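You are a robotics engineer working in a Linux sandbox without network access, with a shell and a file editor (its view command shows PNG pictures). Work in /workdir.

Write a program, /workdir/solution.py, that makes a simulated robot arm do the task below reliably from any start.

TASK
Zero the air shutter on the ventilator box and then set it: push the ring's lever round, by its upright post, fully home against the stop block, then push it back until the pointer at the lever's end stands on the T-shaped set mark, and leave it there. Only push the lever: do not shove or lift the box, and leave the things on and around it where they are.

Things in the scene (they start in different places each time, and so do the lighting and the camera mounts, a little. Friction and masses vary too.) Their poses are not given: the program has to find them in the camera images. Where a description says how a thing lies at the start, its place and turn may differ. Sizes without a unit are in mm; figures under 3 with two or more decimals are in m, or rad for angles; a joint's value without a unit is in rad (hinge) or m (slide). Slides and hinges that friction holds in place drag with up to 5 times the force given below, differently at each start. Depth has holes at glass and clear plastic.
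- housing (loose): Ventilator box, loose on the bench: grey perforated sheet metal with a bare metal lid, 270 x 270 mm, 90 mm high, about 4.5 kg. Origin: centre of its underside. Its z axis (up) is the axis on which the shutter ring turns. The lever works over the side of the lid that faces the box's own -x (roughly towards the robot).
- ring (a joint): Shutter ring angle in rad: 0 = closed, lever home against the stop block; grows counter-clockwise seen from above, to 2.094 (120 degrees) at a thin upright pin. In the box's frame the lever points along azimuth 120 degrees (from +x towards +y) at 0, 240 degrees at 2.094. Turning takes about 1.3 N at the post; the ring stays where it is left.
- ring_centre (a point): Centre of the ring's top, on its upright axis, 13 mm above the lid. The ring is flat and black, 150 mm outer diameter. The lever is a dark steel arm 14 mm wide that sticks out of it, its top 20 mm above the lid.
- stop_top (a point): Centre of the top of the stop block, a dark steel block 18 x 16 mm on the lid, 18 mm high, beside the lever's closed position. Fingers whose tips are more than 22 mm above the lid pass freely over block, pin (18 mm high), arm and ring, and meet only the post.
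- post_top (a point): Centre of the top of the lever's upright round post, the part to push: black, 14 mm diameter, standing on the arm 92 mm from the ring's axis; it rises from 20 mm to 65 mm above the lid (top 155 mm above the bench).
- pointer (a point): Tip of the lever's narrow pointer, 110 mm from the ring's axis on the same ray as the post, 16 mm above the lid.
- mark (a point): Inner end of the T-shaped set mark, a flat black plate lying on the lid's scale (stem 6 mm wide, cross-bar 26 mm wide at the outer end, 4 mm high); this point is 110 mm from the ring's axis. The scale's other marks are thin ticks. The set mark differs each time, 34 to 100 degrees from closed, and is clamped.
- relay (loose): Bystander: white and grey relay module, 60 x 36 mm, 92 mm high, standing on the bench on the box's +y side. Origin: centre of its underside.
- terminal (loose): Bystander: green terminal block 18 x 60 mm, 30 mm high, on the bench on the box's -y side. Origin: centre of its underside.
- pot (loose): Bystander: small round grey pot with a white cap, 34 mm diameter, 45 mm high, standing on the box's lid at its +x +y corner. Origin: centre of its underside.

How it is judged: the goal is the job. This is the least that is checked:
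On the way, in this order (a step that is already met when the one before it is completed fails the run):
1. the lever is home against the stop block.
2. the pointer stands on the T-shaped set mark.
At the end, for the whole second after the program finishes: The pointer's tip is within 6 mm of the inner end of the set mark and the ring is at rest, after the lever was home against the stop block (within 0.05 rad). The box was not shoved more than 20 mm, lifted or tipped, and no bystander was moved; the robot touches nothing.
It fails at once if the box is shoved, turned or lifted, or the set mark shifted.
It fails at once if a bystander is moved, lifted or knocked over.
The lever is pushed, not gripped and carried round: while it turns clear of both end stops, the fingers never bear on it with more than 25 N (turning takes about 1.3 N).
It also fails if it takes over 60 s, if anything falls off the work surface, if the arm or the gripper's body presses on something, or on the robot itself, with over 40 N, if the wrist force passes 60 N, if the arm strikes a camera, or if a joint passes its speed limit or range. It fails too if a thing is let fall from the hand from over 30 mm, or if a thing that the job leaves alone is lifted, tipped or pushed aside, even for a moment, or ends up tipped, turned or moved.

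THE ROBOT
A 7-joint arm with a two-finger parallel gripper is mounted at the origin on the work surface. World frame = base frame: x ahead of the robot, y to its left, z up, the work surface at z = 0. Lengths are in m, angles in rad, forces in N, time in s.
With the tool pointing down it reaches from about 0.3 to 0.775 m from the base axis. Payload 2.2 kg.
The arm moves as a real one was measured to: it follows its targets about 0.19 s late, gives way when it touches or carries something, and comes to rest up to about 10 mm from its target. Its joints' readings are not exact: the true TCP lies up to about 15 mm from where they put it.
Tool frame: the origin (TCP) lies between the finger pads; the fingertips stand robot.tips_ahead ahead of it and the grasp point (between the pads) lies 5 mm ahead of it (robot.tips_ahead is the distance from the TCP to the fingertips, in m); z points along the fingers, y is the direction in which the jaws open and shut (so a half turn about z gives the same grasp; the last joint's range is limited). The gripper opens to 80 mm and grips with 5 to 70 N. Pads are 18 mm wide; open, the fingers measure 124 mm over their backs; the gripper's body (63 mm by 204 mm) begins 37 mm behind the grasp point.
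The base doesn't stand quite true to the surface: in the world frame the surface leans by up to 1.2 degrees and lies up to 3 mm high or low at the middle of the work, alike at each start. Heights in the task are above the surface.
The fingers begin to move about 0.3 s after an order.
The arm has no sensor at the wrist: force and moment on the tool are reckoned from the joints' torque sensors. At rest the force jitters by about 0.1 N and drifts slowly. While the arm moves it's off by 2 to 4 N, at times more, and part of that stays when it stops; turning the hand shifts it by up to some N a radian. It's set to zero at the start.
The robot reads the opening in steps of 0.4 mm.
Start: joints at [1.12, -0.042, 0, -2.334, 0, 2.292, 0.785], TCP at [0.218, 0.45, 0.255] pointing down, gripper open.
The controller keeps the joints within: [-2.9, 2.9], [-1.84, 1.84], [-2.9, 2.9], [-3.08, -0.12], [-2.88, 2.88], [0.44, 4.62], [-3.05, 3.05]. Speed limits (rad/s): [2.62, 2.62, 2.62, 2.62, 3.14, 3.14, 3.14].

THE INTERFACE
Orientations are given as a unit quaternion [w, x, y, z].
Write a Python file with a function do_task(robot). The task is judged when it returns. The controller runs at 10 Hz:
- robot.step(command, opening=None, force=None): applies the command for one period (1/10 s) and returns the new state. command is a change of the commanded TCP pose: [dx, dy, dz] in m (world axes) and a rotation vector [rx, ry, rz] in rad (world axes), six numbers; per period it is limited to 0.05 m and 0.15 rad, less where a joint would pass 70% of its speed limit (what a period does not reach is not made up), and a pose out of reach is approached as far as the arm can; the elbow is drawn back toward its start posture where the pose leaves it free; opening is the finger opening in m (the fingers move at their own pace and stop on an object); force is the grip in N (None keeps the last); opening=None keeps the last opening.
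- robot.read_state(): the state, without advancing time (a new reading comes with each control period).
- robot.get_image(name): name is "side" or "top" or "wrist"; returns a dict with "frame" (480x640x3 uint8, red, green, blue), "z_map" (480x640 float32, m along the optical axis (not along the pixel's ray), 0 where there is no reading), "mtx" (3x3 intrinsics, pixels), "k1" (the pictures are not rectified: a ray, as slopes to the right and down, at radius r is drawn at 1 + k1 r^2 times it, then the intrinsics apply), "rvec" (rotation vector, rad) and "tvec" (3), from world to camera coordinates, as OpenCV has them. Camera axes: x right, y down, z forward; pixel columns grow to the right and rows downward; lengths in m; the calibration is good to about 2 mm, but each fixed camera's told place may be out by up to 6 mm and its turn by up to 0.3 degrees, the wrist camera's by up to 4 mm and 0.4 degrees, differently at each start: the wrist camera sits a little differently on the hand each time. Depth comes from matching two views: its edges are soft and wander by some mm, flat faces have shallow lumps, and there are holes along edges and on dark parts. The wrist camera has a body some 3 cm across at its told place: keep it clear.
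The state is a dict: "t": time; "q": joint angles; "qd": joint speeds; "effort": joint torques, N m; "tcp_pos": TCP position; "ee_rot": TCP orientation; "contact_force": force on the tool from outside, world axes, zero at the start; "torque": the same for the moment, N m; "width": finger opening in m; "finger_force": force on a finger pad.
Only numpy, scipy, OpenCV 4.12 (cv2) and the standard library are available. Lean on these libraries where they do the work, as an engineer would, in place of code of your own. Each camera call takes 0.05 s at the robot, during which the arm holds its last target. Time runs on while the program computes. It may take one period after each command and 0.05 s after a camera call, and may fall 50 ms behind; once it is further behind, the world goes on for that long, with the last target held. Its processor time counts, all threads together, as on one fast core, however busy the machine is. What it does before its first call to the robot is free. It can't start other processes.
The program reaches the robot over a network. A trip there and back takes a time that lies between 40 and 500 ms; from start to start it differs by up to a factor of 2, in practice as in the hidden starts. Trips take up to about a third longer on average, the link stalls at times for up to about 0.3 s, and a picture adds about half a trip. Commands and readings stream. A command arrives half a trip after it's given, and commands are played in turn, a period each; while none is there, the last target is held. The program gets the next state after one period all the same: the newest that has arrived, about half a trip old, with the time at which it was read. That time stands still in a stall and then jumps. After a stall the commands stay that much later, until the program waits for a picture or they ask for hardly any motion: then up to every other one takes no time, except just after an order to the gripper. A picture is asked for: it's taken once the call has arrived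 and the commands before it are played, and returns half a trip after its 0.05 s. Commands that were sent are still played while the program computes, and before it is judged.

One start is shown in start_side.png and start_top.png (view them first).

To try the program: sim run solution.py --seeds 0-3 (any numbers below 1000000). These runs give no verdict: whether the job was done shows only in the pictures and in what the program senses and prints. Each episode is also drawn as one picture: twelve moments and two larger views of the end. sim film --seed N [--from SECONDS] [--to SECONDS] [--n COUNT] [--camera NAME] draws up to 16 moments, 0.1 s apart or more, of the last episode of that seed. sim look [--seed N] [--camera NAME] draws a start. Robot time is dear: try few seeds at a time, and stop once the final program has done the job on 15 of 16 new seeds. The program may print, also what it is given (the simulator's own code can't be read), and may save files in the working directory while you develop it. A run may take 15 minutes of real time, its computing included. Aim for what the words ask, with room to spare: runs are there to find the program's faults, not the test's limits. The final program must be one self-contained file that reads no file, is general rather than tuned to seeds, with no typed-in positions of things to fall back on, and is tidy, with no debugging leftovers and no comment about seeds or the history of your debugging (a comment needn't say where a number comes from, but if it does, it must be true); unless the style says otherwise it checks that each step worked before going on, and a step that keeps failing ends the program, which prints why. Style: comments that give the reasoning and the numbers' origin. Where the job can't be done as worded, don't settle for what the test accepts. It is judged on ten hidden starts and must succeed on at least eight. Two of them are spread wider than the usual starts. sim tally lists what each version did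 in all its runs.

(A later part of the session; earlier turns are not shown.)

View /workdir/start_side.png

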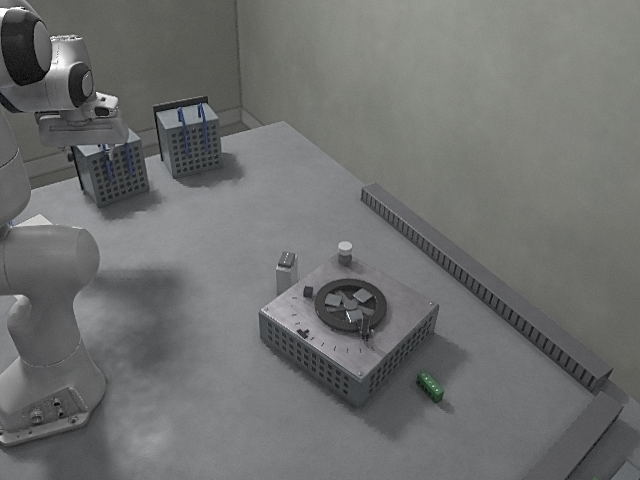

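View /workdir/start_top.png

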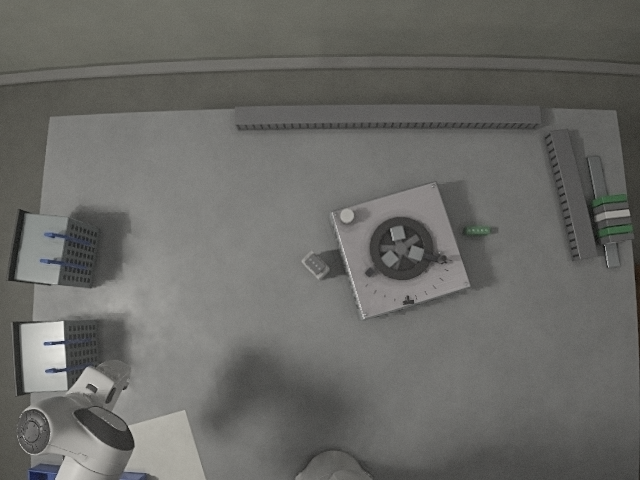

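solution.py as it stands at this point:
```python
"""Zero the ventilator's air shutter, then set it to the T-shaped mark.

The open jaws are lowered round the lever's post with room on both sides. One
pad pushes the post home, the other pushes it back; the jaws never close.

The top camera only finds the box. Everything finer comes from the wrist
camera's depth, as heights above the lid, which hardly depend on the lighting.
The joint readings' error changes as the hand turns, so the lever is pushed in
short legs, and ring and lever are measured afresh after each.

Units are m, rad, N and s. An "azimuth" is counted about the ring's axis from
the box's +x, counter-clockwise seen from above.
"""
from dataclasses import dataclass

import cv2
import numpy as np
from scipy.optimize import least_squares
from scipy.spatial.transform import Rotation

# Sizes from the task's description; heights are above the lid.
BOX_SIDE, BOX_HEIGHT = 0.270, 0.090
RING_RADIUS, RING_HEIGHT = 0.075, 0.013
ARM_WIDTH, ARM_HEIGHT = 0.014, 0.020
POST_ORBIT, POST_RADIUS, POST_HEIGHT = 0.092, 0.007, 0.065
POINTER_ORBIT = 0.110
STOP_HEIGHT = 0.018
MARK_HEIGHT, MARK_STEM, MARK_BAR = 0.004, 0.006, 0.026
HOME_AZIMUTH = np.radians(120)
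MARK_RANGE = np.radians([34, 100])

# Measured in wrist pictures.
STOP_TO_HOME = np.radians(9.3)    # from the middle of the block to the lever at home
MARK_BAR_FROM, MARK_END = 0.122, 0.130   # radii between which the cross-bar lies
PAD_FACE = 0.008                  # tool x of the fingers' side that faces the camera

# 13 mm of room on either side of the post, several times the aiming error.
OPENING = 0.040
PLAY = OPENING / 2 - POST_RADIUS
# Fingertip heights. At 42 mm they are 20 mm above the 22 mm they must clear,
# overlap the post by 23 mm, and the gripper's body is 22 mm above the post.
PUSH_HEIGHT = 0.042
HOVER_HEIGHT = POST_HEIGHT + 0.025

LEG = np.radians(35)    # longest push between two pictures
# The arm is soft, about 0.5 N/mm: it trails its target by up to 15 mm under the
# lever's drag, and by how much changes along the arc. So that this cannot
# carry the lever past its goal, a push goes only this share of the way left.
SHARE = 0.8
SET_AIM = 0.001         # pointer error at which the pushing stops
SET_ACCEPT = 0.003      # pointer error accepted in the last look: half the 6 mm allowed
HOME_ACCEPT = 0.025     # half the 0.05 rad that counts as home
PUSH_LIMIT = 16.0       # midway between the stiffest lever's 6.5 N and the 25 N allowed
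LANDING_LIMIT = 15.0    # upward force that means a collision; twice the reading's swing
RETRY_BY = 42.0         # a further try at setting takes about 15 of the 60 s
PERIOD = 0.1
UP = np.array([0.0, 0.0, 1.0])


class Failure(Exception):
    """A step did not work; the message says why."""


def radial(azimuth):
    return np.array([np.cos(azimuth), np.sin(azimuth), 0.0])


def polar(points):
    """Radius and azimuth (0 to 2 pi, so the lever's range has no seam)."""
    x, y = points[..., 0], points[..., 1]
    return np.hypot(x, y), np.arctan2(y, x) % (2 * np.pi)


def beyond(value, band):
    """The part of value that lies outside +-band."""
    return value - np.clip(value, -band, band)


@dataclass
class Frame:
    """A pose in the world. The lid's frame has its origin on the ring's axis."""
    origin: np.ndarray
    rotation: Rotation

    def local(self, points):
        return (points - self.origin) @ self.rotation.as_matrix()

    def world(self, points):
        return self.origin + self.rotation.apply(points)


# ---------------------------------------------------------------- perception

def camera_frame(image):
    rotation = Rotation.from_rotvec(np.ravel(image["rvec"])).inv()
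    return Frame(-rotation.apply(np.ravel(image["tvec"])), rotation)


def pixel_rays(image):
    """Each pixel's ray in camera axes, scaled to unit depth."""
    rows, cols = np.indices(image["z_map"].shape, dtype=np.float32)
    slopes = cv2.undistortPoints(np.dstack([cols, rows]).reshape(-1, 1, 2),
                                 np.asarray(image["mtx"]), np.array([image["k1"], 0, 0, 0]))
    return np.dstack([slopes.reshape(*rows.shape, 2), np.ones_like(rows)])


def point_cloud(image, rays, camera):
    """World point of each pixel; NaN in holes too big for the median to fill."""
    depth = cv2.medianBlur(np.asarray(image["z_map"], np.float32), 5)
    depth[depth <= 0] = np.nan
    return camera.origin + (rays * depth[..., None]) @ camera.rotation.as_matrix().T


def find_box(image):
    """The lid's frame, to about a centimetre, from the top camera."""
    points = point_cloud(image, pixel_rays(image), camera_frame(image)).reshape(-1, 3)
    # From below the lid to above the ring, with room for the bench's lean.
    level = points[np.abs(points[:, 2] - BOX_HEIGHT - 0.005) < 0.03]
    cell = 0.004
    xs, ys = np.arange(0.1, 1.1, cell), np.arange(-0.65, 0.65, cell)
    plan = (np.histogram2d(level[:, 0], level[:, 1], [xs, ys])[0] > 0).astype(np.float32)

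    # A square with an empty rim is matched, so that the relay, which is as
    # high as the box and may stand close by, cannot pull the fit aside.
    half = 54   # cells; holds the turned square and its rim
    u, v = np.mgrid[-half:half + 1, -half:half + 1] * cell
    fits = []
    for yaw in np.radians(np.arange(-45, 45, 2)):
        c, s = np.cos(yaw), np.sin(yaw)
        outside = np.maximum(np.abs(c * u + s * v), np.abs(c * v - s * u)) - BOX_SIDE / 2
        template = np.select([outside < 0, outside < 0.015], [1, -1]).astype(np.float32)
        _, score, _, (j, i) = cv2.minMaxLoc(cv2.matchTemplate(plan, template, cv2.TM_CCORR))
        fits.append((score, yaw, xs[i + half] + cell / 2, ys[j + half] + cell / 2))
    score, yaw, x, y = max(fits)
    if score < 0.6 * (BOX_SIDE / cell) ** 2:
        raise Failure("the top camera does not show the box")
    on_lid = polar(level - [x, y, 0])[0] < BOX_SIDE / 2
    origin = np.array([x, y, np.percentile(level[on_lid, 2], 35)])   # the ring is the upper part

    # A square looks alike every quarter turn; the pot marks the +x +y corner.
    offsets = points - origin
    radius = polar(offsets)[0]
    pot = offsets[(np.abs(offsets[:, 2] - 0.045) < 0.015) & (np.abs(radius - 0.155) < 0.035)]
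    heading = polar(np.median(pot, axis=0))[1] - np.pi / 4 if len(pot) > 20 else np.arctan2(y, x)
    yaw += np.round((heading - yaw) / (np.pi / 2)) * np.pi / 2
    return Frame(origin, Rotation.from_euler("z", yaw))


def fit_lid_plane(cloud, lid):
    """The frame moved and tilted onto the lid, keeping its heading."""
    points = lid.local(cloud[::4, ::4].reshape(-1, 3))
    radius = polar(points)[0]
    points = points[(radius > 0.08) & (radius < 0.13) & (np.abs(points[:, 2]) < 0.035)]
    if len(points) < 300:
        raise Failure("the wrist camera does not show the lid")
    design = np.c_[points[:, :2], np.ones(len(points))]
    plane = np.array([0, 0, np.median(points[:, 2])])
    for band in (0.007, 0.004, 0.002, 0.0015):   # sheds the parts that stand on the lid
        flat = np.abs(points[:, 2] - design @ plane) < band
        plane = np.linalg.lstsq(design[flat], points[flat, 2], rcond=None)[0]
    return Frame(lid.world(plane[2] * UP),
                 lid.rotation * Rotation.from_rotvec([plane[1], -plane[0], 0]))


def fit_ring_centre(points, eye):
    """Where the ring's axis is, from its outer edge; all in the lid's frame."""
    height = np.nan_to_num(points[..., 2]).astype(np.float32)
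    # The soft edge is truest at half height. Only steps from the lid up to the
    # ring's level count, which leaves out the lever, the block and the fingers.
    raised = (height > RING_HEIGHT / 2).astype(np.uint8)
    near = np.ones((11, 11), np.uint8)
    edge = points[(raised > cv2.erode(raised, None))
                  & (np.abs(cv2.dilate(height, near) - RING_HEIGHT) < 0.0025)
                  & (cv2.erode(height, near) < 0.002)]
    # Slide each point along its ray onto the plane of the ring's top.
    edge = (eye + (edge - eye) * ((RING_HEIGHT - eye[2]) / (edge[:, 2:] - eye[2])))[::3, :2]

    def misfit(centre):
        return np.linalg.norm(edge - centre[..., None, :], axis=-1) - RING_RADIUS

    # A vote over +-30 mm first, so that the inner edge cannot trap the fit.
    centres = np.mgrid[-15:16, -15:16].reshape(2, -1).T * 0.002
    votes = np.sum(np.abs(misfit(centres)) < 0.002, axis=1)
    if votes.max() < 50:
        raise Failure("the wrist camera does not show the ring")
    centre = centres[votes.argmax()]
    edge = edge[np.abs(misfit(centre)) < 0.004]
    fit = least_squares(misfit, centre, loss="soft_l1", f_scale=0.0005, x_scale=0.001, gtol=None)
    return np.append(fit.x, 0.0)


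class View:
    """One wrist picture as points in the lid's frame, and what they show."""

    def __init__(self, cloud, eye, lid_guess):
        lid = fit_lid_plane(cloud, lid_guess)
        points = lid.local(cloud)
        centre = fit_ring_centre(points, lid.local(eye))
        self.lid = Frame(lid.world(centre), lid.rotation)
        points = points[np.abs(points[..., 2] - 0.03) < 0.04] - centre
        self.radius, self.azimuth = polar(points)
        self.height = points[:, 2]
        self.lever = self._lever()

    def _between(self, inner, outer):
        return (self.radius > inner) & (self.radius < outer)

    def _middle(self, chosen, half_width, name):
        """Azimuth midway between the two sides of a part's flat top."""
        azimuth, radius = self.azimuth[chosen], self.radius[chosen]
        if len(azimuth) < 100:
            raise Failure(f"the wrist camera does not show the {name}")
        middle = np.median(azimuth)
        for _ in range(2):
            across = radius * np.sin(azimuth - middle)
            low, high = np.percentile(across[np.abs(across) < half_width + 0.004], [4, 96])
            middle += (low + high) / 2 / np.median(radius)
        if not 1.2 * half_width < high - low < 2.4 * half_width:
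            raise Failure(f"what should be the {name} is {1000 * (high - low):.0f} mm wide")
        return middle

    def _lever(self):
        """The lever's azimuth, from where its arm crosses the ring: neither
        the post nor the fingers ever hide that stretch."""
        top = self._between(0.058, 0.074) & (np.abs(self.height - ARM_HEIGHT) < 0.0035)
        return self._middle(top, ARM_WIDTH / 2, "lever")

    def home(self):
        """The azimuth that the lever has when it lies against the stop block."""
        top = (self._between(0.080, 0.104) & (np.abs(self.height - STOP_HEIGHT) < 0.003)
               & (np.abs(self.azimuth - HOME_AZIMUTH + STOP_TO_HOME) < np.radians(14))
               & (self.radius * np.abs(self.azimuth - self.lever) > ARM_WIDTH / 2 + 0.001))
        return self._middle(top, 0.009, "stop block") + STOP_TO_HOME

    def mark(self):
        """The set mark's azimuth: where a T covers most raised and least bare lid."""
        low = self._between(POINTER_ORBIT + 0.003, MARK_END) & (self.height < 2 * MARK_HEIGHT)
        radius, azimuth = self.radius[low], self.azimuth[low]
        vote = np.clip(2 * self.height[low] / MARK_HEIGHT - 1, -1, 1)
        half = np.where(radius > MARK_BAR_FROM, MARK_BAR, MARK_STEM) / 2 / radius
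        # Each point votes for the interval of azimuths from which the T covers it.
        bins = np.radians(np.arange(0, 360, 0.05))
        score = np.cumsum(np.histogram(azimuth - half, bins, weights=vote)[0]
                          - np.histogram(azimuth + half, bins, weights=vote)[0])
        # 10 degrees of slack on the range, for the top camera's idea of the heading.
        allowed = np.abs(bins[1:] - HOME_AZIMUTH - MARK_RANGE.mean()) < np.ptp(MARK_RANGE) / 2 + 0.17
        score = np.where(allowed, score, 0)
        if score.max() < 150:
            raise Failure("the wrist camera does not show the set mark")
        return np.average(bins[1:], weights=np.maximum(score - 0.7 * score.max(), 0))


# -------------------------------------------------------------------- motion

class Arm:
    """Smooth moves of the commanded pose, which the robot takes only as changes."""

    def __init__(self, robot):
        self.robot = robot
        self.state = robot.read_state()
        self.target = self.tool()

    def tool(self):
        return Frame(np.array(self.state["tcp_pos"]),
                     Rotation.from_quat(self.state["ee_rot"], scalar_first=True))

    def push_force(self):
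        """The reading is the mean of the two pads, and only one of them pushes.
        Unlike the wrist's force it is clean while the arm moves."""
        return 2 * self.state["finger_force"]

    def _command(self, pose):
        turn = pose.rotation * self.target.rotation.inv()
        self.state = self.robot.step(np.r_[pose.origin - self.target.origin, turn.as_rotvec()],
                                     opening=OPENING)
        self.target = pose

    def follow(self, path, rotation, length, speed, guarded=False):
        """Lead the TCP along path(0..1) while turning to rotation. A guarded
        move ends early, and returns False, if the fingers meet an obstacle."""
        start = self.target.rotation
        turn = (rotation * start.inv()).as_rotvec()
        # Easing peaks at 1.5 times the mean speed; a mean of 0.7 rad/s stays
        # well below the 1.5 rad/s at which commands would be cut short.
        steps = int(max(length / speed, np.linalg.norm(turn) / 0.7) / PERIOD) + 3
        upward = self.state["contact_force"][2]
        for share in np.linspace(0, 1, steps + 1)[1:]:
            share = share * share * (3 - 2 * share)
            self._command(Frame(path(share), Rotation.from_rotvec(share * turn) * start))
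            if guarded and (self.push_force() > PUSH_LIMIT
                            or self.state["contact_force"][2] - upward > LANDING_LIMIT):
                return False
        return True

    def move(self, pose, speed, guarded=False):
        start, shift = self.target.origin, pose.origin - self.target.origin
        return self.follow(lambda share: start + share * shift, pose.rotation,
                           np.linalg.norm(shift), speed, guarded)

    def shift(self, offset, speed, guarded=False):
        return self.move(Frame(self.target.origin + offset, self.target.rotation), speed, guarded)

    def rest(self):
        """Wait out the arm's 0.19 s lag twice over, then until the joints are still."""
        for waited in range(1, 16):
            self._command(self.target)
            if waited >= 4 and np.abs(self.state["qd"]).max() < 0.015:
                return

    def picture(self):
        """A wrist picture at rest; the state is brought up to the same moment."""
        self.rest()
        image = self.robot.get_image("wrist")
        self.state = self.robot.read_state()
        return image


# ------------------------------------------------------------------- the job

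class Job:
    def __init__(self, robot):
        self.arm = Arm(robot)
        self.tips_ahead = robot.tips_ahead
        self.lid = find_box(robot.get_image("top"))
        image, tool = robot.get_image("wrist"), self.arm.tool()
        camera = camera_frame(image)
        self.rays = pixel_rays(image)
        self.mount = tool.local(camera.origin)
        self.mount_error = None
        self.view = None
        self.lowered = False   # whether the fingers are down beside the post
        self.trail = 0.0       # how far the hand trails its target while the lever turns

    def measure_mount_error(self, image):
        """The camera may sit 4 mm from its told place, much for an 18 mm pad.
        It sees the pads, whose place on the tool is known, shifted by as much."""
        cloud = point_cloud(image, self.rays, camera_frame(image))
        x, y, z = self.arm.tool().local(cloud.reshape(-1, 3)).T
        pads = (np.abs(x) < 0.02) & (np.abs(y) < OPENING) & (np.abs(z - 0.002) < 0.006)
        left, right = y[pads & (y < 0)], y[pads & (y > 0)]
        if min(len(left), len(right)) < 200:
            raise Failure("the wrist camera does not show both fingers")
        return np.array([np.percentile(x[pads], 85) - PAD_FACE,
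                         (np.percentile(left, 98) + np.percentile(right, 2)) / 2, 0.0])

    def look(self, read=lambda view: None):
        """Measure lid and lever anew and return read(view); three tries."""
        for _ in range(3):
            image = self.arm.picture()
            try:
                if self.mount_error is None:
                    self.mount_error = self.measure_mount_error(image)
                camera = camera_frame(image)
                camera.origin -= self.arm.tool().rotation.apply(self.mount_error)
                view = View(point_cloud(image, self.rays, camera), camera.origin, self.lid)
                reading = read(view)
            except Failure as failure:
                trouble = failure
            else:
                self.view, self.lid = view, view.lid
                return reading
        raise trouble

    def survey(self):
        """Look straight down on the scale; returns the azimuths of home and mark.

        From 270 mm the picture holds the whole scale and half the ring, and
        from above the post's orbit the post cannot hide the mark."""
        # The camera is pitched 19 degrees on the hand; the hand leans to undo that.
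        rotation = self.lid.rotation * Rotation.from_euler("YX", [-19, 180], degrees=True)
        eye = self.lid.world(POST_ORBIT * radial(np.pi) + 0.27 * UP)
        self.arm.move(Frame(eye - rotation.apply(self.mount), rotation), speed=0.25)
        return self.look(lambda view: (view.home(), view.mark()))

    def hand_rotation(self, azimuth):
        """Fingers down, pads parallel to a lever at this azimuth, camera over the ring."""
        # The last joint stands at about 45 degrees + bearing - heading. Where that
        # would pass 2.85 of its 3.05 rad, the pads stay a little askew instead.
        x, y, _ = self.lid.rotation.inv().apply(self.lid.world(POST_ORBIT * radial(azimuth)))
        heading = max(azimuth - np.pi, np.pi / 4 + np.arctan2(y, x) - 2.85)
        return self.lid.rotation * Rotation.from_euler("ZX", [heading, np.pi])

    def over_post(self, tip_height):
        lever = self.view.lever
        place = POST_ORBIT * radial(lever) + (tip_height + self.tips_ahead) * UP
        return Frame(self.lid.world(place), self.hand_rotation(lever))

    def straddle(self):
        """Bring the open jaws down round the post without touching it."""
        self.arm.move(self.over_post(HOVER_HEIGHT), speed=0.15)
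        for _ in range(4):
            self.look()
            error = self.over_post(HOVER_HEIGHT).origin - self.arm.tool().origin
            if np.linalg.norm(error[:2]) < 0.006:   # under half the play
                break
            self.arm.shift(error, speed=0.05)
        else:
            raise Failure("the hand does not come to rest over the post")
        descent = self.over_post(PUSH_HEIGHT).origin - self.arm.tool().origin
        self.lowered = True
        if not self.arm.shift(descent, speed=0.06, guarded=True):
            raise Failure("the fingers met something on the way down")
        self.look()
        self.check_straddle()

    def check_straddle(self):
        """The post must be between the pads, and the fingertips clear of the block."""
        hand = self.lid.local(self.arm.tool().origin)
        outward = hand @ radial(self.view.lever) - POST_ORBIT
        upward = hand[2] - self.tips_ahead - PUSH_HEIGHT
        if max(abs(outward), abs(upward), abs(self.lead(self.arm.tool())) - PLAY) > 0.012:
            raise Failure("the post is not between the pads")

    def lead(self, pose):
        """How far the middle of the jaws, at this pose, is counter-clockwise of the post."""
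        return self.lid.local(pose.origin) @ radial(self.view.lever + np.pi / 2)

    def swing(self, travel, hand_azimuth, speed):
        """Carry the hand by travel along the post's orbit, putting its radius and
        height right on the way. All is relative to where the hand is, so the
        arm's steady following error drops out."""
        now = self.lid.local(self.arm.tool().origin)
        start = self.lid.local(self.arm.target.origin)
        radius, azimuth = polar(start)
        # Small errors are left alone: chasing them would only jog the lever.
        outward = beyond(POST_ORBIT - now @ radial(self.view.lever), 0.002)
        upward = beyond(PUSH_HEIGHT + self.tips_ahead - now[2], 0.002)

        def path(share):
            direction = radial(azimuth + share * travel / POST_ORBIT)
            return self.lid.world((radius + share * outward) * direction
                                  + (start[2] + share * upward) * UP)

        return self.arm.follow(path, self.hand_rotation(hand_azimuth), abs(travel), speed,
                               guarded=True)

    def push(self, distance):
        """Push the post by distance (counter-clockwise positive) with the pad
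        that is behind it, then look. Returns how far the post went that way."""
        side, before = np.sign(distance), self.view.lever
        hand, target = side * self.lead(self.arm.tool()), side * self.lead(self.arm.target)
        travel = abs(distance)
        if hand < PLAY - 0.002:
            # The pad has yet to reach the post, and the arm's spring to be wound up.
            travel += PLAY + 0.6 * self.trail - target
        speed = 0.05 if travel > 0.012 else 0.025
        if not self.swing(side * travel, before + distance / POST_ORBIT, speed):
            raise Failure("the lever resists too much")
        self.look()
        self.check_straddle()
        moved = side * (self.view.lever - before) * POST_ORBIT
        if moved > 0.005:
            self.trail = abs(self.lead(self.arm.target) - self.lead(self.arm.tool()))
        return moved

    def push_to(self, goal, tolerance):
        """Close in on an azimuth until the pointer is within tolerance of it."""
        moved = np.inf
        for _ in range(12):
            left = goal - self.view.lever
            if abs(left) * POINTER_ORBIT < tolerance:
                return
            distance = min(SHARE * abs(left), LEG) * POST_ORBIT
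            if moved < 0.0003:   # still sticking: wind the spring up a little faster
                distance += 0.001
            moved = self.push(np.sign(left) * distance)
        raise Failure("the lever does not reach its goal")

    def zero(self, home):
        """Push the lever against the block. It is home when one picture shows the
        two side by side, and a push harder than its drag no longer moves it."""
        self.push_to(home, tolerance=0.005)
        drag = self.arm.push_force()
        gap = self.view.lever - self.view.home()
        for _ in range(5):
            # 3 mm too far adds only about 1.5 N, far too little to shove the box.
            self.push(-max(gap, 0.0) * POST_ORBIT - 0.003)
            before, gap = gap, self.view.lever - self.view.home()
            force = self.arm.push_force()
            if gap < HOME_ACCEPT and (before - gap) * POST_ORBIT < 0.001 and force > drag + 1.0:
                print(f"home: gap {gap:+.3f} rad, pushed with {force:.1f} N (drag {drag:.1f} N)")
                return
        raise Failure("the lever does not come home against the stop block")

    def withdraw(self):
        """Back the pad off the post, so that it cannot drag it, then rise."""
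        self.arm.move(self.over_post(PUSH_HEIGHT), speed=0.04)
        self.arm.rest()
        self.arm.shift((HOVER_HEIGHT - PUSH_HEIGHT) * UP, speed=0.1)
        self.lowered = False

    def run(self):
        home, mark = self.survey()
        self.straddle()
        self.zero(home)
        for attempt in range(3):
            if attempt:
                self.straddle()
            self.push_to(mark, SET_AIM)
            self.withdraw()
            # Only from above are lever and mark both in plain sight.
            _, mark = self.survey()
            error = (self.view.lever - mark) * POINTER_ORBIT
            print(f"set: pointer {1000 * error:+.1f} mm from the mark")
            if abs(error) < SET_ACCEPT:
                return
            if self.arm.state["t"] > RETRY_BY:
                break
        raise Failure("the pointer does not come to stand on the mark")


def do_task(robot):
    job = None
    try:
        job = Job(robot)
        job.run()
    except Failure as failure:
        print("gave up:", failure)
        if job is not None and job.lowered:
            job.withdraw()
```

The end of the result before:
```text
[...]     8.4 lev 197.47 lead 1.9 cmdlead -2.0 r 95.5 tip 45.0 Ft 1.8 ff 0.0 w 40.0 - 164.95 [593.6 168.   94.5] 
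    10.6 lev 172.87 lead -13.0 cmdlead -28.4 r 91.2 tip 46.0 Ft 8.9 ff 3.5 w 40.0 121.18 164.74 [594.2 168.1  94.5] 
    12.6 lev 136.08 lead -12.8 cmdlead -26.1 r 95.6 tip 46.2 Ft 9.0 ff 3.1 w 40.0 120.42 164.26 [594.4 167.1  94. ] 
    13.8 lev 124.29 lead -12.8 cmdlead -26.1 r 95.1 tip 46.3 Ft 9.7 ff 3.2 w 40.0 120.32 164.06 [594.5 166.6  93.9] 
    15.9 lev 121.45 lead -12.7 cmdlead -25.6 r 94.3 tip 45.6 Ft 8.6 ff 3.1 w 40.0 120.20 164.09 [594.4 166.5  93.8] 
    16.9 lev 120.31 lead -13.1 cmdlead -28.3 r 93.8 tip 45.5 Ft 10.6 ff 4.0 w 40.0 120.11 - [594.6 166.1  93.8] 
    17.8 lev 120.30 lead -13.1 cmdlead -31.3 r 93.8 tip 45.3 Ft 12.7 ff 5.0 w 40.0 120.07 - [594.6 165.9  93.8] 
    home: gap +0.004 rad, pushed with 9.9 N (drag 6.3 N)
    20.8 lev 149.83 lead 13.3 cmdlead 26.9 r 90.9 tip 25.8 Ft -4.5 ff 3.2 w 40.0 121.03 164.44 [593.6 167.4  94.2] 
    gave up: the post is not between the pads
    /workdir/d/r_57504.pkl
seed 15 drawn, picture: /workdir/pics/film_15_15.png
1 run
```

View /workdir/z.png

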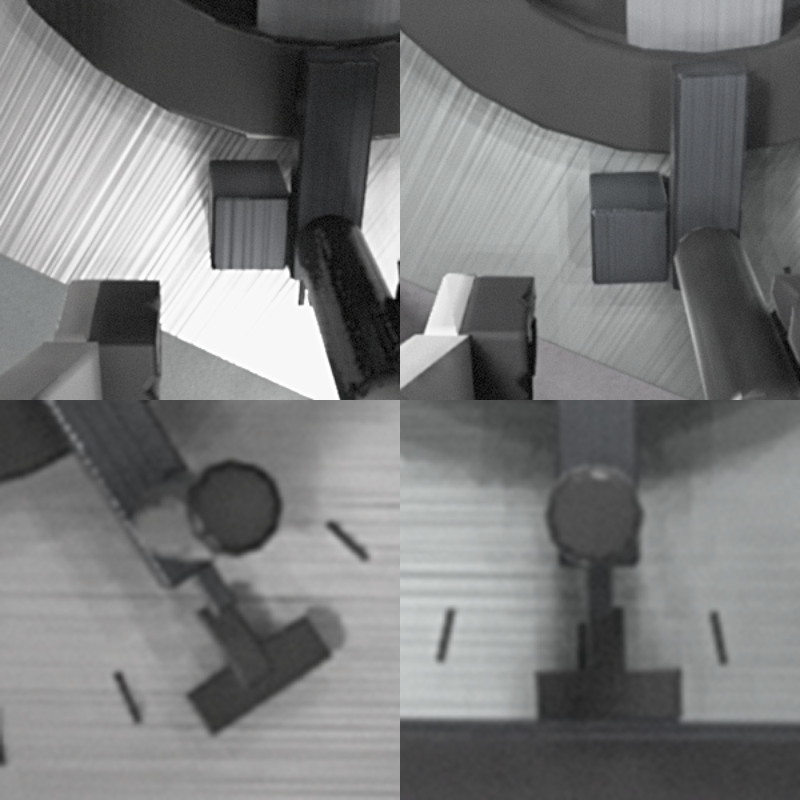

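```bash
cd /workdir; python3 - <<'E'
s=open('solution.py').read()
def rep(a,b):
    global s
    assert s.count(a)==1,a
    s=s.replace(a,b)
def between(a,b,new):
    global s
    i=s.index(a);j=s.index(b,i);s=s[:i]+new+s[j:]
between('def beyond(','@dataclass','')
between('    def check_straddle','        self.look()\n        self.check_straddle()\n        moved','''    def from_post(self, pose):
        """A pose's offset from the place astride the post: (outward, lead, up).
        The lead is along the post's way, counter-clockwise."""
        along_lever = Rotation.from_euler("z", -self.view.lever).apply(self.lid.local(pose.origin))
        return along_lever - self.astride

    def check_straddle(self):
        """The post must be between the pads, and the fingertips clear of the block."""
        outward, lead, up = np.abs(self.from_post(self.arm.tool()))
        if max(outward, up, lead - PLAY) > 0.012:
            raise Failure("the fingers are not in their place beside the post")

    def swing(self, turn, lead):
        """Carry the target round the ring's axis by turn, ending with this lead.

        Radius and height are aimed at their true values, not corrected by the
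        hand's error: the pad clings to the post, so corrections would only
        pile up in the arm's spring and be let loose when the pad leaves."""
        lever, start = self.view.lever, self.from_post(self.arm.target)
        change = np.array([0.0, lead, 0.0]) - start

        def path(share):
            about_axis = Rotation.from_euler("z", lever + share * turn)
            return self.lid.world(about_axis.apply(self.astride + start + share * change))

        length = abs(turn * POST_ORBIT + change[1])
        return self.arm.follow(path, self.hand_rotation(lever + turn), length,
                               speed=0.05 if length > 0.012 else 0.025, guarded=True)

    def push(self, distance):
        """Push the post by distance (counter-clockwise positive) with the pad
        that is behind it, then look. Returns how far the post went that way."""
        side, before = np.sign(distance), self.view.lever
        if side * self.from_post(self.arm.tool())[1] > PLAY - 0.002:
            # The pad is on the post: keeping the lead keeps the arm's spring wound.
            lead = self.from_post(self.arm.target)[1]
        else:
            # Cross the play and wind the spring, though not fully, to fall short.
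            lead = side * (PLAY + 0.6 * self.trail)
        if not self.swing(distance / POST_ORBIT, lead):
            raise Failure("the lever resists too much")
''')
rep('self.trail = abs(self.lead(self.arm.target) - self.lead(self.arm.tool()))','self.trail = abs(self.from_post(self.arm.target)[1]) - PLAY')
rep('        self.arm.move(self.over_post(PUSH_HEIGHT), speed=0.04)\n','        self.swing(0.0, lead=0.0)\n')
rep('''        self.tips_ahead = robot.tips_ahead
''','''        # The TCP's place astride the post: along the lever, across it, above the lid.
        self.astride = np.array([POST_ORBIT, 0.0, PUSH_HEIGHT + robot.tips_ahead])
''')
rep('(tip_height + self.tips_ahead) * UP','(self.astride[2] + tip_height - PUSH_HEIGHT) * UP')
rep('''        descent = self.over_post(PUSH_HEIGHT).origin - self.arm.tool().origin
''','''        descent = error + (PUSH_HEIGHT - HOVER_HEIGHT) * UP
''')
open('solution.py','w').write(s)
w=open('wrap.py').read().replace('self.lead(self.arm.tool())','self.from_post(self.arm.tool())[1]').replace('self.tips_ahead','.0136');open('wrap.py','w').write(w)
E
cat solution.py wrap.py > dev.py; for s in 15 30 27; do sim run dev.py --seeds $s; done
```

```text
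seed 15: ran (28.59 s, 0.65 s of it while the program computed)
  peaks (forces smoothed over 0.04 s; joint_speed as a share of its limit): {'wrist_N': 10.54, 'joint_speed': 0.39}
  printed:
    4.3 lev 197.12 lead -18.5 cmdlead -23.0 r 139.0 tip 159.5 Ft 2.0 ff 0.0 w 40.0 121.09 164.48 [591.8 171.5  94.2] [ 2.2 -5. ]
    6.8 lev 197.77 lead -1.2 cmdlead -3.4 r 94.9 tip 89.7 Ft 1.8 ff 0.0 w 40.0 121.38 165.00 [593.7 168.2  94.5] 
    8.4 lev 197.52 lead 1.2 cmdlead -2.6 r 96.3 tip 44.8 Ft 2.2 ff 0.0 w 40.0 - 165.02 [593.6 168.1  94.5] 
    10.6 lev 172.48 lead -13.3 cmdlead -28.8 r 92.8 tip 46.3 Ft 9.5 ff 3.4 w 40.0 121.22 164.77 [594.2 168.2  94.5] 
    12.6 lev 136.13 lead -12.8 cmdlead -26.5 r 97.4 tip 46.4 Ft 8.8 ff 3.1 w 40.0 120.83 164.32 [595.  167.   94.1] 
    13.8 lev 123.94 lead -12.8 cmdlead -26.7 r 96.9 tip 46.5 Ft 9.8 ff 3.1 w 40.0 120.45 164.06 [594.8 166.5  93.9] 
    15.9 lev 121.42 lead -12.9 cmdlead -26.6 r 96.5 tip 46.5 Ft 8.8 ff 3.1 w 40.0 120.23 164.08 [594.6 166.7  93.9] 
    16.9 lev 120.28 lead -13.1 cmdlead -29.7 r 95.8 tip 46.4 Ft 10.1 ff 3.9 w 40.0 119.78 - [594.6 166.6  93.9] 
    17.9 lev 120.34 lead -13.3 cmdlead -33.4 r 96.0 tip 46.2 Ft 12.7 ff 5.0 w 40.0 120.11 - [594.8 166.2  93.9] 
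    home: gap +0.004 rad, pushed with 9.9 N (drag 6.2 N)
    20.9 lev 152.14 lead 13.3 cmdlead 26.7 r 94.5 tip 36.6 Ft -3.3 ff 3.1 w 40.0 121.07 164.41 [593.7 167.5  94.3] 
    22.1 lev 162.38 lead 13.0 cmdlead 26.6 r 95.6 tip 36.7 Ft -4.8 ff 3.0 w 40.0 121.61 164.48 [593.9 167.8  94.5] 
    23.0 lev 163.76 lead 13.2 cmdlead 26.9 r 95.3 tip 36.8 Ft -4.6 ff 3.1 w 40.0 121.70 164.45 [593.8 167.7  94.5] 
    23.8 lev 164.66 lead 13.2 cmdlead 26.4 r 95.5 tip 36.8 Ft -4.6 ff 3.1 w 40.0 122.18 - [593.9 167.8  94.5] 
    27.2 lev 164.85 lead 51.3 cmdlead 51.8 r 117.7 tip 159.1 Ft 1.4 ff 0.0 w 40.0 121.01 164.50 [592.  171.7  94.2] [ 2.2 -5. ]
    set: pointer +0.7 mm from the mark
    /workdir/d/r_57504.pkl
seed 15 drawn, picture: /workdir/pics/film_16_15.png
1 run
seed 30: ran (34.03 s, 0.06 s of it while the program computed)
  peaks (forces smoothed over 0.04 s; joint_speed as a share of its limit): {'wrist_N': 9.62, 'joint_speed': 0.32}
  printed:
    4.4 lev 217.07 lead -67.6 cmdlead -66.4 r 129.3 tip 157.2 Ft -1.1 ff 0.0 w 40.0 120.87 212.21 [694.  -31.2  96.6] [-1.6 -1.3]
    7.3 lev 217.64 lead -3.7 cmdlead -2.0 r 91.3 tip 91.6 Ft -1.0 ff 0.0 w 40.0 - 212.32 [692.4 -33.3  95.3] 
    8.9 lev 217.33 lead -2.9 cmdlead 0.9 r 95.3 tip 44.1 Ft -0.9 ff 0.0 w 40.0 - 212.08 [692.  -33.3  95.5] 
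    11.1 lev 188.63 lead -12.9 cmdlead -22.6 r 91.1 tip 43.3 Ft 4.3 ff 1.7 w 40.0 121.18 211.94 [692.7 -32.9  96.1] 
    13.1 lev 155.55 lead -13.0 cmdlead -25.6 r 93.0 tip 43.4 Ft 4.1 ff 2.0 w 40.0 120.68 - [693.1 -33.   96.4] 
    14.9 lev 127.10 lead -13.1 cmdlead -24.5 r 94.2 tip 43.5 Ft 2.3 ff 2.0 w 40.0 120.50 - [693.4 -33.9  96.3] 
    17.1 lev 121.06 lead -13.0 cmdlead -23.1 r 94.2 tip 43.6 Ft 3.3 ff 2.0 w 40.0 120.10 - [693.2 -34.1  96.2] 
    18.1 lev 120.25 lead -13.0 cmdlead -26.4 r 93.1 tip 43.4 Ft 5.3 ff 3.0 w 40.0 119.97 - [693.2 -34.2  96.2] 
    19.2 lev 120.10 lead -13.0 cmdlead -29.6 r 93.0 tip 43.2 Ft 7.7 ff 4.0 w 40.0 119.85 - [693.1 -34.1  96.2] 
    home: gap +0.004 rad, pushed with 8.0 N (drag 3.9 N)
    22.0 lev 152.29 lead 12.9 cmdlead 23.7 r 91.6 tip 37.1 Ft -6.4 ff 1.8 w 40.0 120.82 - [692.7 -33.4  96.3] 
    24.0 lev 187.67 lead 13.0 cmdlead 23.2 r 92.7 tip 36.9 Ft -4.1 ff 1.8 w 40.0 - 211.95 [692.4 -33.3  96. ] 
    25.6 lev 206.29 lead 13.2 cmdlead 24.8 r 93.9 tip 39.6 Ft -5.6 ff 1.9 w 40.0 - 212.11 [692.  -33.5  95.6] 
    26.8 lev 210.73 lead 13.4 cmdlead 25.3 r 94.1 tip 39.6 Ft -5.5 ff 1.9 w 40.0 - 212.01 [691.9 -33.5  95.5] 
    27.6 lev 212.87 lead 13.3 cmdlead 23.8 r 94.5 tip 39.7 Ft -6.3 ff 1.9 w 40.0 - - [691.9 -33.4  95.5] 
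    29.2 lev 211.96 lead -12.9 cmdlead -19.7 r 87.0 tip 38.5 Ft 3.3 ff 1.0 w 40.0 - 212.08 [692.  -33.3  95.6] 
    32.7 lev 212.38 lead -55.3 cmdlead -56.9 r 118.7 tip 158.0 Ft 0.3 ff 0.0 w 40.0 121.00 212.31 [693.9 -31.5  96.6] [-1.6 -1.3]
    set: pointer +0.1 mm from the mark
    /workdir/d/r_59205.pkl
seed 30 drawn, picture: /workdir/pics/film_17_30.png
1 run
seed 27: ran (31.74 s, 0.24 s of it while the program computed)
  peaks (forces smoothed over 0.04 s; joint_speed as a share of its limit): {'wrist_N': 7.15, 'joint_speed': 0.41}
  printed:
    4.4 lev 229.79 lead -86.6 cmdlead -85.1 r 104.6 tip 157.6 Ft -1.5 ff 0.0 w 40.0 119.47 205.28 [672.1  53.7  95.3] [1.4 0.4]
    6.7 lev 229.92 lead -1.2 cmdlead -1.3 r 93.4 tip 92.1 Ft -1.0 ff 0.0 w 40.0 - 205.81 [672.1  51.6  94.4] 
    8.3 lev 229.61 lead -2.3 cmdlead -0.9 r 95.4 tip 44.2 Ft 0.7 ff 0.0 w 40.0 - 205.77 [671.6  51.9  94.3] 
    10.5 lev 201.35 lead -12.8 cmdlead -23.3 r 91.4 tip 43.8 Ft 6.3 ff 1.4 w 40.0 - 205.43 [672.   52.4  94.9] 
    12.6 lev 167.14 lead -12.9 cmdlead -24.3 r 93.7 tip 44.1 Ft 9.6 ff 1.8 w 40.0 119.76 204.95 [672.5  52.4  95.1] 
    14.6 lev 130.38 lead -12.6 cmdlead -22.2 r 94.3 tip 44.2 Ft 8.6 ff 1.7 w 40.0 118.80 - [671.9  51.8  94.8] 
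    16.7 lev 121.25 lead -12.6 cmdlead -21.7 r 93.7 tip 44.2 Ft 12.1 ff 1.8 w 40.0 118.69 - [671.9  51.5  94.6] 
    17.7 lev 118.39 lead -12.7 cmdlead -24.3 r 93.1 tip 44.1 Ft 11.4 ff 2.5 w 40.0 118.25 - [671.8  51.4  94.6] 
    19.0 lev 118.46 lead -12.9 cmdlead -27.6 r 92.9 tip 43.9 Ft 13.0 ff 3.5 w 40.0 118.25 - [671.9  51.4  94.6] 
    home: gap +0.004 rad, pushed with 6.9 N (drag 3.5 N)
    21.9 lev 150.97 lead 13.3 cmdlead 22.8 r 94.5 tip 37.4 Ft -1.4 ff 1.7 w 40.0 119.64 - [672.1  51.9  94.8] 
    23.9 lev 186.17 lead 12.8 cmdlead 23.2 r 95.6 tip 37.3 Ft -2.4 ff 1.6 w 40.0 - 205.31 [673.   52.3  94.8] 
    25.3 lev 201.06 lead 13.1 cmdlead 23.6 r 94.8 tip 37.2 Ft -4.9 ff 1.8 w 40.0 - 205.57 [672.2  52.1  94.6] 
    26.5 lev 204.89 lead 13.4 cmdlead 22.7 r 94.9 tip 37.2 Ft -2.8 ff 1.9 w 40.0 - - [672.   51.9  94.6] 
    30.4 lev 205.26 lead -41.2 cmdlead -41.3 r 124.4 tip 157.6 Ft 2.1 ff 0.0 w 40.0 119.56 205.57 [672.2  54.1  95.3] [1.4 0.4]
    set: pointer -0.6 mm from the mark
    /workdir/d/r_57082.pkl
seed 27 drawn, picture: /workdir/pics/film_18_27.png
1 run
```

```bash
cd /workdir; python3 - <<'E'
s=open('solution.py').read()
def rep(a,b):
    global s
    assert s.count(a)==1,a
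    s=s.replace(a,b)
rep("RETRY_BY = 42.0         # a further try at setting takes about 15 of the 60 s\n","""RETRY_BY = 40.0         # a further try at setting needs some 15 of the 60 s
LAST_PUSH_BY = 50.0     # leaves time for that push, for withdrawing and for a last look
""")
rep('''        side, before = np.sign(distance), self.view.lever
''','''        if self.arm.state["t"] > LAST_PUSH_BY:
            raise Failure("time is running out")
        side, before = np.sign(distance), self.view.lever
''')
open('solution.py','w').write(s)
E
cat > rob.py <<'E'
import pickle,glob,numpy as np,cv2,solution as S
rng=np.random.default_rng(0)
for f in sorted(glob.glob('d/r_*.pkl')):
    log,ims=pickle.load(open(f,'rb'));w=[x for n,x,s in ims if n=='wrist'][1:];rays=S.pixel_rays(w[0]);res=[]
    for mode in (0,1,2):
        lid=S.find_box(ims[0][1]);o=[]
        if mode==1: lid=S.Frame(lid.origin+[.01,-.01,.01],lid.rotation*S.Rotation.from_euler('z',4,degrees=True))
        for i,im in enumerate(w):
            im=dict(im)
            if mode==2:   # blotchy holes over a third of all dark pixels
                n=cv2.GaussianBlur(rng.normal(size=(480,640)),(0,0),3);g=im['frame'].mean(2)
                im['z_map']=np.where((g<100)&(n>np.percentile(n,67)),0,im['z_map'])
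            cam=S.camera_frame(im)
            try:
                v=S.View(S.point_cloud(im,rays,cam),cam.origin,lid);lid=v.lid;o.append(v.lever)
                if i==0:m,h=v.mark(),v.home()
            except S.Failure as e:o.append(np.nan);print('   ',mode,i,e)
        res.append(np.r_[o,m,h]+(np.radians(4) if mode==1 else 0))
    print(f,'holes %.1f%%'%(100*max((x['z_map']==0).mean() for x in w)),'q7 %.2f %.2f'%(min(s['q'][6] for c,s in log),max(s['q'][6] for c,s in log)),'dev mm',[round(110*np.nanmax(np.abs(r-res[0])),1) for r in res[1:]])
E
python3 rob.py; sed -n '/^class Arm/,$p' solution.py; sed -n 1,58p solution.py
```

```text
    2 5 the wrist camera does not show the lever
d/r_56530.pkl holes 1.5% q7 -0.25 1.50 dev mm [np.float64(0.0), np.float64(2.0)]
    2 7 the wrist camera does not show the lever
    2 9 the wrist camera does not show the lever
    2 10 the wrist camera does not show the lever
d/r_57082.pkl holes 4.4% q7 0.38 2.49 dev mm [np.float64(0.0), np.float64(8.5)]
    2 7 the wrist camera does not show the lever
d/r_57504.pkl holes 5.3% q7 0.79 2.63 dev mm [np.float64(0.2), np.float64(7.5)]
    2 3 the wrist camera does not show the lever
    2 11 the wrist camera does not show the lever
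d/r_58536.pkl holes 1.4% q7 0.14 1.66 dev mm [np.float64(0.3), np.float64(2.1)]
    2 3 the wrist camera does not show the lever
    2 4 the wrist camera does not show the lever
    2 5 the wrist camera does not show the lever
    2 8 the wrist camera does not show the lever
    2 9 what should be the lever is 8 mm wide
    2 10 the wrist camera does not show the lever
    2 12 the wrist camera does not show the lever
    2 13 the wrist camera does not show the lever
d/r_58951.pkl holes 4.1% q7 0.38 2.37 dev mm [np.float64(0.1), np.float64(1.7)]
    2 7 the wrist camera does not show the lever
    2 8 the wrist camera does not show the lever
d/r_59205.pkl holes 3.6% q7 0.27 2.17 dev mm [np.float64(0.1), np.float64(5.4)]
    2 2 the wrist camera does not show the lever
    2 4 the wrist camera does not show the lever
    2 5 the wrist camera does not show the lever
    2 6 the wrist camera does not show the lever
    2 7 the wrist camera does not show the lever
    2 9 the wrist camera does not show the lever
    2 10 the wrist camera does not show the lever
d/r_59825.pkl holes 3.3% q7 0.79 2.84 dev mm [np.float64(0.0), np.float64(1.0)]
class Arm:
    """Smooth moves of the commanded pose, which the robot takes only as changes."""

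    def __init__(self, robot):
        self.robot = robot
        self.state = robot.read_state()
        self.target = self.tool()

    def tool(self):
        return Frame(np.array(self.state["tcp_pos"]),
                     Rotation.from_quat(self.state["ee_rot"], scalar_first=True))

    def push_force(self):
        """The reading is the mean of the two pads, and only one of them pushes.
        Unlike the wrist's force it is clean while the arm moves."""
        return 2 * self.state["finger_force"]

    def _command(self, pose):
        turn = pose.rotation * self.target.rotation.inv()
        self.state = self.robot.step(np.r_[pose.origin - self.target.origin, turn.as_rotvec()],
                                     opening=OPENING)
        self.target = pose

    def follow(self, path, rotation, length, speed, guarded=False):
        """Lead the TCP along path(0..1) while turning to rotation. A guarded
        move ends early, and returns False, if the fingers meet an obstacle."""
        start = self.target.rotation
        turn = (rotation * start.inv()).as_rotvec()
        # Easing peaks at 1.5 times the mean speed; a mean of 0.7 rad/s stays
        # well below the 1.5 rad/s at which commands would be cut short.
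        steps = int(max(length / speed, np.linalg.norm(turn) / 0.7) / PERIOD) + 3
        upward = self.state["contact_force"][2]
        for share in np.linspace(0, 1, steps + 1)[1:]:
            share = share * share * (3 - 2 * share)
            self._command(Frame(path(share), Rotation.from_rotvec(share * turn) * start))
            if guarded and (self.push_force() > PUSH_LIMIT
                            or self.state["contact_force"][2] - upward > LANDING_LIMIT):
                return False
        return True

    def move(self, pose, speed, guarded=False):
        start, shift = self.target.origin, pose.origin - self.target.origin
        return self.follow(lambda share: start + share * shift, pose.rotation,
                           np.linalg.norm(shift), speed, guarded)

    def shift(self, offset, speed, guarded=False):
        return self.move(Frame(self.target.origin + offset, self.target.rotation), speed, guarded)

    def rest(self):
        """Wait out the arm's 0.19 s lag twice over, then until the joints are still."""
        for waited in range(1, 16):
            self._command(self.target)
            if waited >= 4 and np.abs(self.state["qd"]).max() < 0.015:
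                return

    def picture(self):
        """A wrist picture at rest; the state is brought up to the same moment."""
        self.rest()
        image = self.robot.get_image("wrist")
        self.state = self.robot.read_state()
        return image


# ------------------------------------------------------------------- the job

class Job:
    def __init__(self, robot):
        self.arm = Arm(robot)
        # The TCP's place astride the post: along the lever, across it, above the lid.
        self.astride = np.array([POST_ORBIT, 0.0, PUSH_HEIGHT + robot.tips_ahead])
        self.lid = find_box(robot.get_image("top"))
        image, tool = robot.get_image("wrist"), self.arm.tool()
        camera = camera_frame(image)
        self.rays = pixel_rays(image)
        self.mount = tool.local(camera.origin)
        self.mount_error = None
        self.view = None
        self.lowered = False   # whether the fingers are down beside the post
        self.trail = 0.0       # how far the hand trails its target while the lever turns

    def measure_mount_error(self, image):
        """The camera may sit 4 mm from its told place, much for an 18 mm pad.
        It sees the pads, whose place on the tool is known, shifted by as much."""
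        cloud = point_cloud(image, self.rays, camera_frame(image))
        x, y, z = self.arm.tool().local(cloud.reshape(-1, 3)).T
        pads = (np.abs(x) < 0.02) & (np.abs(y) < OPENING) & (np.abs(z - 0.002) < 0.006)
        left, right = y[pads & (y < 0)], y[pads & (y > 0)]
        if min(len(left), len(right)) < 200:
            raise Failure("the wrist camera does not show both fingers")
        return np.array([np.percentile(x[pads], 85) - PAD_FACE,
                         (np.percentile(left, 98) + np.percentile(right, 2)) / 2, 0.0])

    def look(self, read=lambda view: None):
        """Measure lid and lever anew and return read(view); three tries."""
        for _ in range(3):
            image = self.arm.picture()
            try:
                if self.mount_error is None:
                    self.mount_error = self.measure_mount_error(image)
                camera = camera_frame(image)
                camera.origin -= self.arm.tool().rotation.apply(self.mount_error)
                view = View(point_cloud(image, self.rays, camera), camera.origin, self.lid)
                reading = read(view)
            except Failure as failure:
                trouble = failure
            else:
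                self.view, self.lid = view, view.lid
                return reading
        raise trouble

    def survey(self):
        """Look straight down on the scale; returns the azimuths of home and mark.

        From 270 mm the picture holds the whole scale and half the ring, and
        from above the post's orbit the post cannot hide the mark."""
        # The camera is pitched 19 degrees on the hand; the hand leans to undo that.
        rotation = self.lid.rotation * Rotation.from_euler("YX", [-19, 180], degrees=True)
        eye = self.lid.world(POST_ORBIT * radial(np.pi) + 0.27 * UP)
        self.arm.move(Frame(eye - rotation.apply(self.mount), rotation), speed=0.25)
        return self.look(lambda view: (view.home(), view.mark()))

    def hand_rotation(self, azimuth):
        """Fingers down, pads parallel to a lever at this azimuth, camera over the ring."""
        # The last joint stands at about 45 degrees + bearing - heading. Where that
        # would pass 2.85 of its 3.05 rad, the pads stay a little askew instead.
        x, y, _ = self.lid.rotation.inv().apply(self.lid.world(POST_ORBIT * radial(azimuth)))
        heading = max(azimuth - np.pi, np.pi / 4 + np.arctan2(y, x) - 2.85)
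        return self.lid.rotation * Rotation.from_euler("ZX", [heading, np.pi])

    def over_post(self, tip_height):
        lever = self.view.lever
        place = POST_ORBIT * radial(lever) + (self.astride[2] + tip_height - PUSH_HEIGHT) * UP
        return Frame(self.lid.world(place), self.hand_rotation(lever))

    def straddle(self):
        """Bring the open jaws down round the post without touching it."""
        self.arm.move(self.over_post(HOVER_HEIGHT), speed=0.15)
        for _ in range(4):
            self.look()
            error = self.over_post(HOVER_HEIGHT).origin - self.arm.tool().origin
            if np.linalg.norm(error[:2]) < 0.006:   # under half the play
                break
            self.arm.shift(error, speed=0.05)
        else:
            raise Failure("the hand does not come to rest over the post")
        descent = error + (PUSH_HEIGHT - HOVER_HEIGHT) * UP
        self.lowered = True
        if not self.arm.shift(descent, speed=0.06, guarded=True):
            raise Failure("the fingers met something on the way down")
        self.look()
        self.check_straddle()

    def from_post(self, pose):
        """A pose's offset from the place astride the post: (outward, lead, up).
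        The lead is along the post's way, counter-clockwise."""
        along_lever = Rotation.from_euler("z", -self.view.lever).apply(self.lid.local(pose.origin))
        return along_lever - self.astride

    def check_straddle(self):
        """The post must be between the pads, and the fingertips clear of the block."""
        outward, lead, up = np.abs(self.from_post(self.arm.tool()))
        if max(outward, up, lead - PLAY) > 0.012:
            raise Failure("the fingers are not in their place beside the post")

    def swing(self, turn, lead):
        """Carry the target round the ring's axis by turn, ending with this lead.

        Radius and height are aimed at their true values, not corrected by the
        hand's error: the pad clings to the post, so corrections would only
        pile up in the arm's spring and be let loose when the pad leaves."""
        lever, start = self.view.lever, self.from_post(self.arm.target)
        change = np.array([0.0, lead, 0.0]) - start

        def path(share):
            about_axis = Rotation.from_euler("z", lever + share * turn)
            return self.lid.world(about_axis.apply(self.astride + start + share * change))

        length = abs(turn * POST_ORBIT + change[1])
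        return self.arm.follow(path, self.hand_rotation(lever + turn), length,
                               speed=0.05 if length > 0.012 else 0.025, guarded=True)

    def push(self, distance):
        """Push the post by distance (counter-clockwise positive) with the pad
        that is behind it, then look. Returns how far the post went that way."""
        if self.arm.state["t"] > LAST_PUSH_BY:
            raise Failure("time is running out")
        side, before = np.sign(distance), self.view.lever
        if side * self.from_post(self.arm.tool())[1] > PLAY - 0.002:
            # The pad is on the post: keeping the lead keeps the arm's spring wound.
            lead = self.from_post(self.arm.target)[1]
        else:
            # Cross the play and wind the spring, though not fully, to fall short.
            lead = side * (PLAY + 0.6 * self.trail)
        if not self.swing(distance / POST_ORBIT, lead):
            raise Failure("the lever resists too much")
        self.look()
        self.check_straddle()
        moved = side * (self.view.lever - before) * POST_ORBIT
        if moved > 0.005:
            self.trail = abs(self.from_post(self.arm.target)[1]) - PLAY
        return moved

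    def push_to(self, goal, tolerance):
        """Close in on an azimuth until the pointer is within tolerance of it."""
        moved = np.inf
        for _ in range(12):
            left = goal - self.view.lever
            if abs(left) * POINTER_ORBIT < tolerance:
                return
            distance = min(SHARE * abs(left), LEG) * POST_ORBIT
            if moved < 0.0003:   # still sticking: wind the spring up a little faster
                distance += 0.001
            moved = self.push(np.sign(left) * distance)
        raise Failure("the lever does not reach its goal")

    def zero(self, home):
        """Push the lever against the block. It is home when one picture shows the
        two side by side, and a push harder than its drag no longer moves it."""
        self.push_to(home, tolerance=0.005)
        drag = self.arm.push_force()
        gap = self.view.lever - self.view.home()
        for _ in range(5):
            # 3 mm too far adds only about 1.5 N, far too little to shove the box.
            self.push(-max(gap, 0.0) * POST_ORBIT - 0.003)
            before, gap = gap, self.view.lever - self.view.home()
            force = self.arm.push_force()
            if gap < HOME_ACCEPT and (before - gap) * POST_ORBIT < 0.001 and force > drag + 1.0:
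                print(f"home: gap {gap:+.3f} rad, pushed with {force:.1f} N (drag {drag:.1f} N)")
                return
        raise Failure("the lever does not come home against the stop block")

    def withdraw(self):
        """Back the pad off the post, so that it cannot drag it, then rise."""
        self.swing(0.0, lead=0.0)
        self.arm.rest()
        self.arm.shift((HOVER_HEIGHT - PUSH_HEIGHT) * UP, speed=0.1)
        self.lowered = False

    def run(self):
        home, mark = self.survey()
        self.straddle()
        self.zero(home)
        for attempt in range(3):
            if attempt:
                self.straddle()
            self.push_to(mark, SET_AIM)
            self.withdraw()
            # Only from above are lever and mark both in plain sight.
            _, mark = self.survey()
            error = (self.view.lever - mark) * POINTER_ORBIT
            print(f"set: pointer {1000 * error:+.1f} mm from the mark")
            if abs(error) < SET_ACCEPT:
                return
            if self.arm.state["t"] > RETRY_BY:
                break
        raise Failure("the pointer does not come to stand on the mark")


def do_task(robot):
    job = None
    try:
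        job = Job(robot)
        job.run()
    except Failure as failure:
        print("gave up:", failure)
        if job is not None and job.lowered:
            job.withdraw()
"""Zero the ventilator's air shutter, then set it to the T-shaped mark.

The open jaws are lowered round the lever's post with room on both sides. One
pad pushes the post home, the other pushes it back; the jaws never close.

The top camera only finds the box. Everything finer comes from the wrist
camera's depth, as heights above the lid, which hardly depend on the lighting.
The joint readings' error changes as the hand turns, so the lever is pushed in
short legs, and ring and lever are measured afresh after each.

Units are m, rad, N and s. An "azimuth" is counted about the ring's axis from
the box's +x, counter-clockwise seen from above.
"""
from dataclasses import dataclass

import cv2
import numpy as np
from scipy.optimize import least_squares
from scipy.spatial.transform import Rotation

# Sizes from the task's description; heights are above the lid.
BOX_SIDE, BOX_HEIGHT = 0.270, 0.090
RING_RADIUS, RING_HEIGHT = 0.075, 0.013
ARM_WIDTH, ARM_HEIGHT = 0.014, 0.020
POST_ORBIT, POST_RADIUS, POST_HEIGHT = 0.092, 0.007, 0.065
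POINTER_ORBIT = 0.110
STOP_HEIGHT = 0.018
MARK_HEIGHT, MARK_STEM, MARK_BAR = 0.004, 0.006, 0.026
HOME_AZIMUTH = np.radians(120)
MARK_RANGE = np.radians([34, 100])

# Measured in wrist pictures.
STOP_TO_HOME = np.radians(9.3)    # from the middle of the block to the lever at home
MARK_BAR_FROM, MARK_END = 0.122, 0.130   # radii between which the cross-bar lies
PAD_FACE = 0.008                  # tool x of the fingers' side that faces the camera

# 13 mm of room on either side of the post, several times the aiming error.
OPENING = 0.040
PLAY = OPENING / 2 - POST_RADIUS
# Fingertip heights. At 42 mm they are 20 mm above the 22 mm they must clear,
# overlap the post by 23 mm, and the gripper's body is 22 mm above the post.
PUSH_HEIGHT = 0.042
HOVER_HEIGHT = POST_HEIGHT + 0.025

LEG = np.radians(35)    # longest push between two pictures
# The arm is soft, about 0.5 N/mm: it trails its target by up to 15 mm under the
# lever's drag, and by how much changes along the arc. So that this cannot
# carry the lever past its goal, a push goes only this share of the way left.
SHARE = 0.8
SET_AIM = 0.001         # pointer error at which the pushing stops
SET_ACCEPT = 0.003      # pointer error accepted in the last look: half the 6 mm allowed
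HOME_ACCEPT = 0.025     # half the 0.05 rad that counts as home
PUSH_LIMIT = 16.0       # midway between the stiffest lever's 6.5 N and the 25 N allowed
LANDING_LIMIT = 15.0    # upward force that means a collision; twice the reading's swing
RETRY_BY = 40.0         # a further try at setting needs some 15 of the 60 s
LAST_PUSH_BY = 50.0     # leaves time for that push, for withdrawing and for a last look
PERIOD = 0.1
UP = np.array([0.0, 0.0, 1.0])
```

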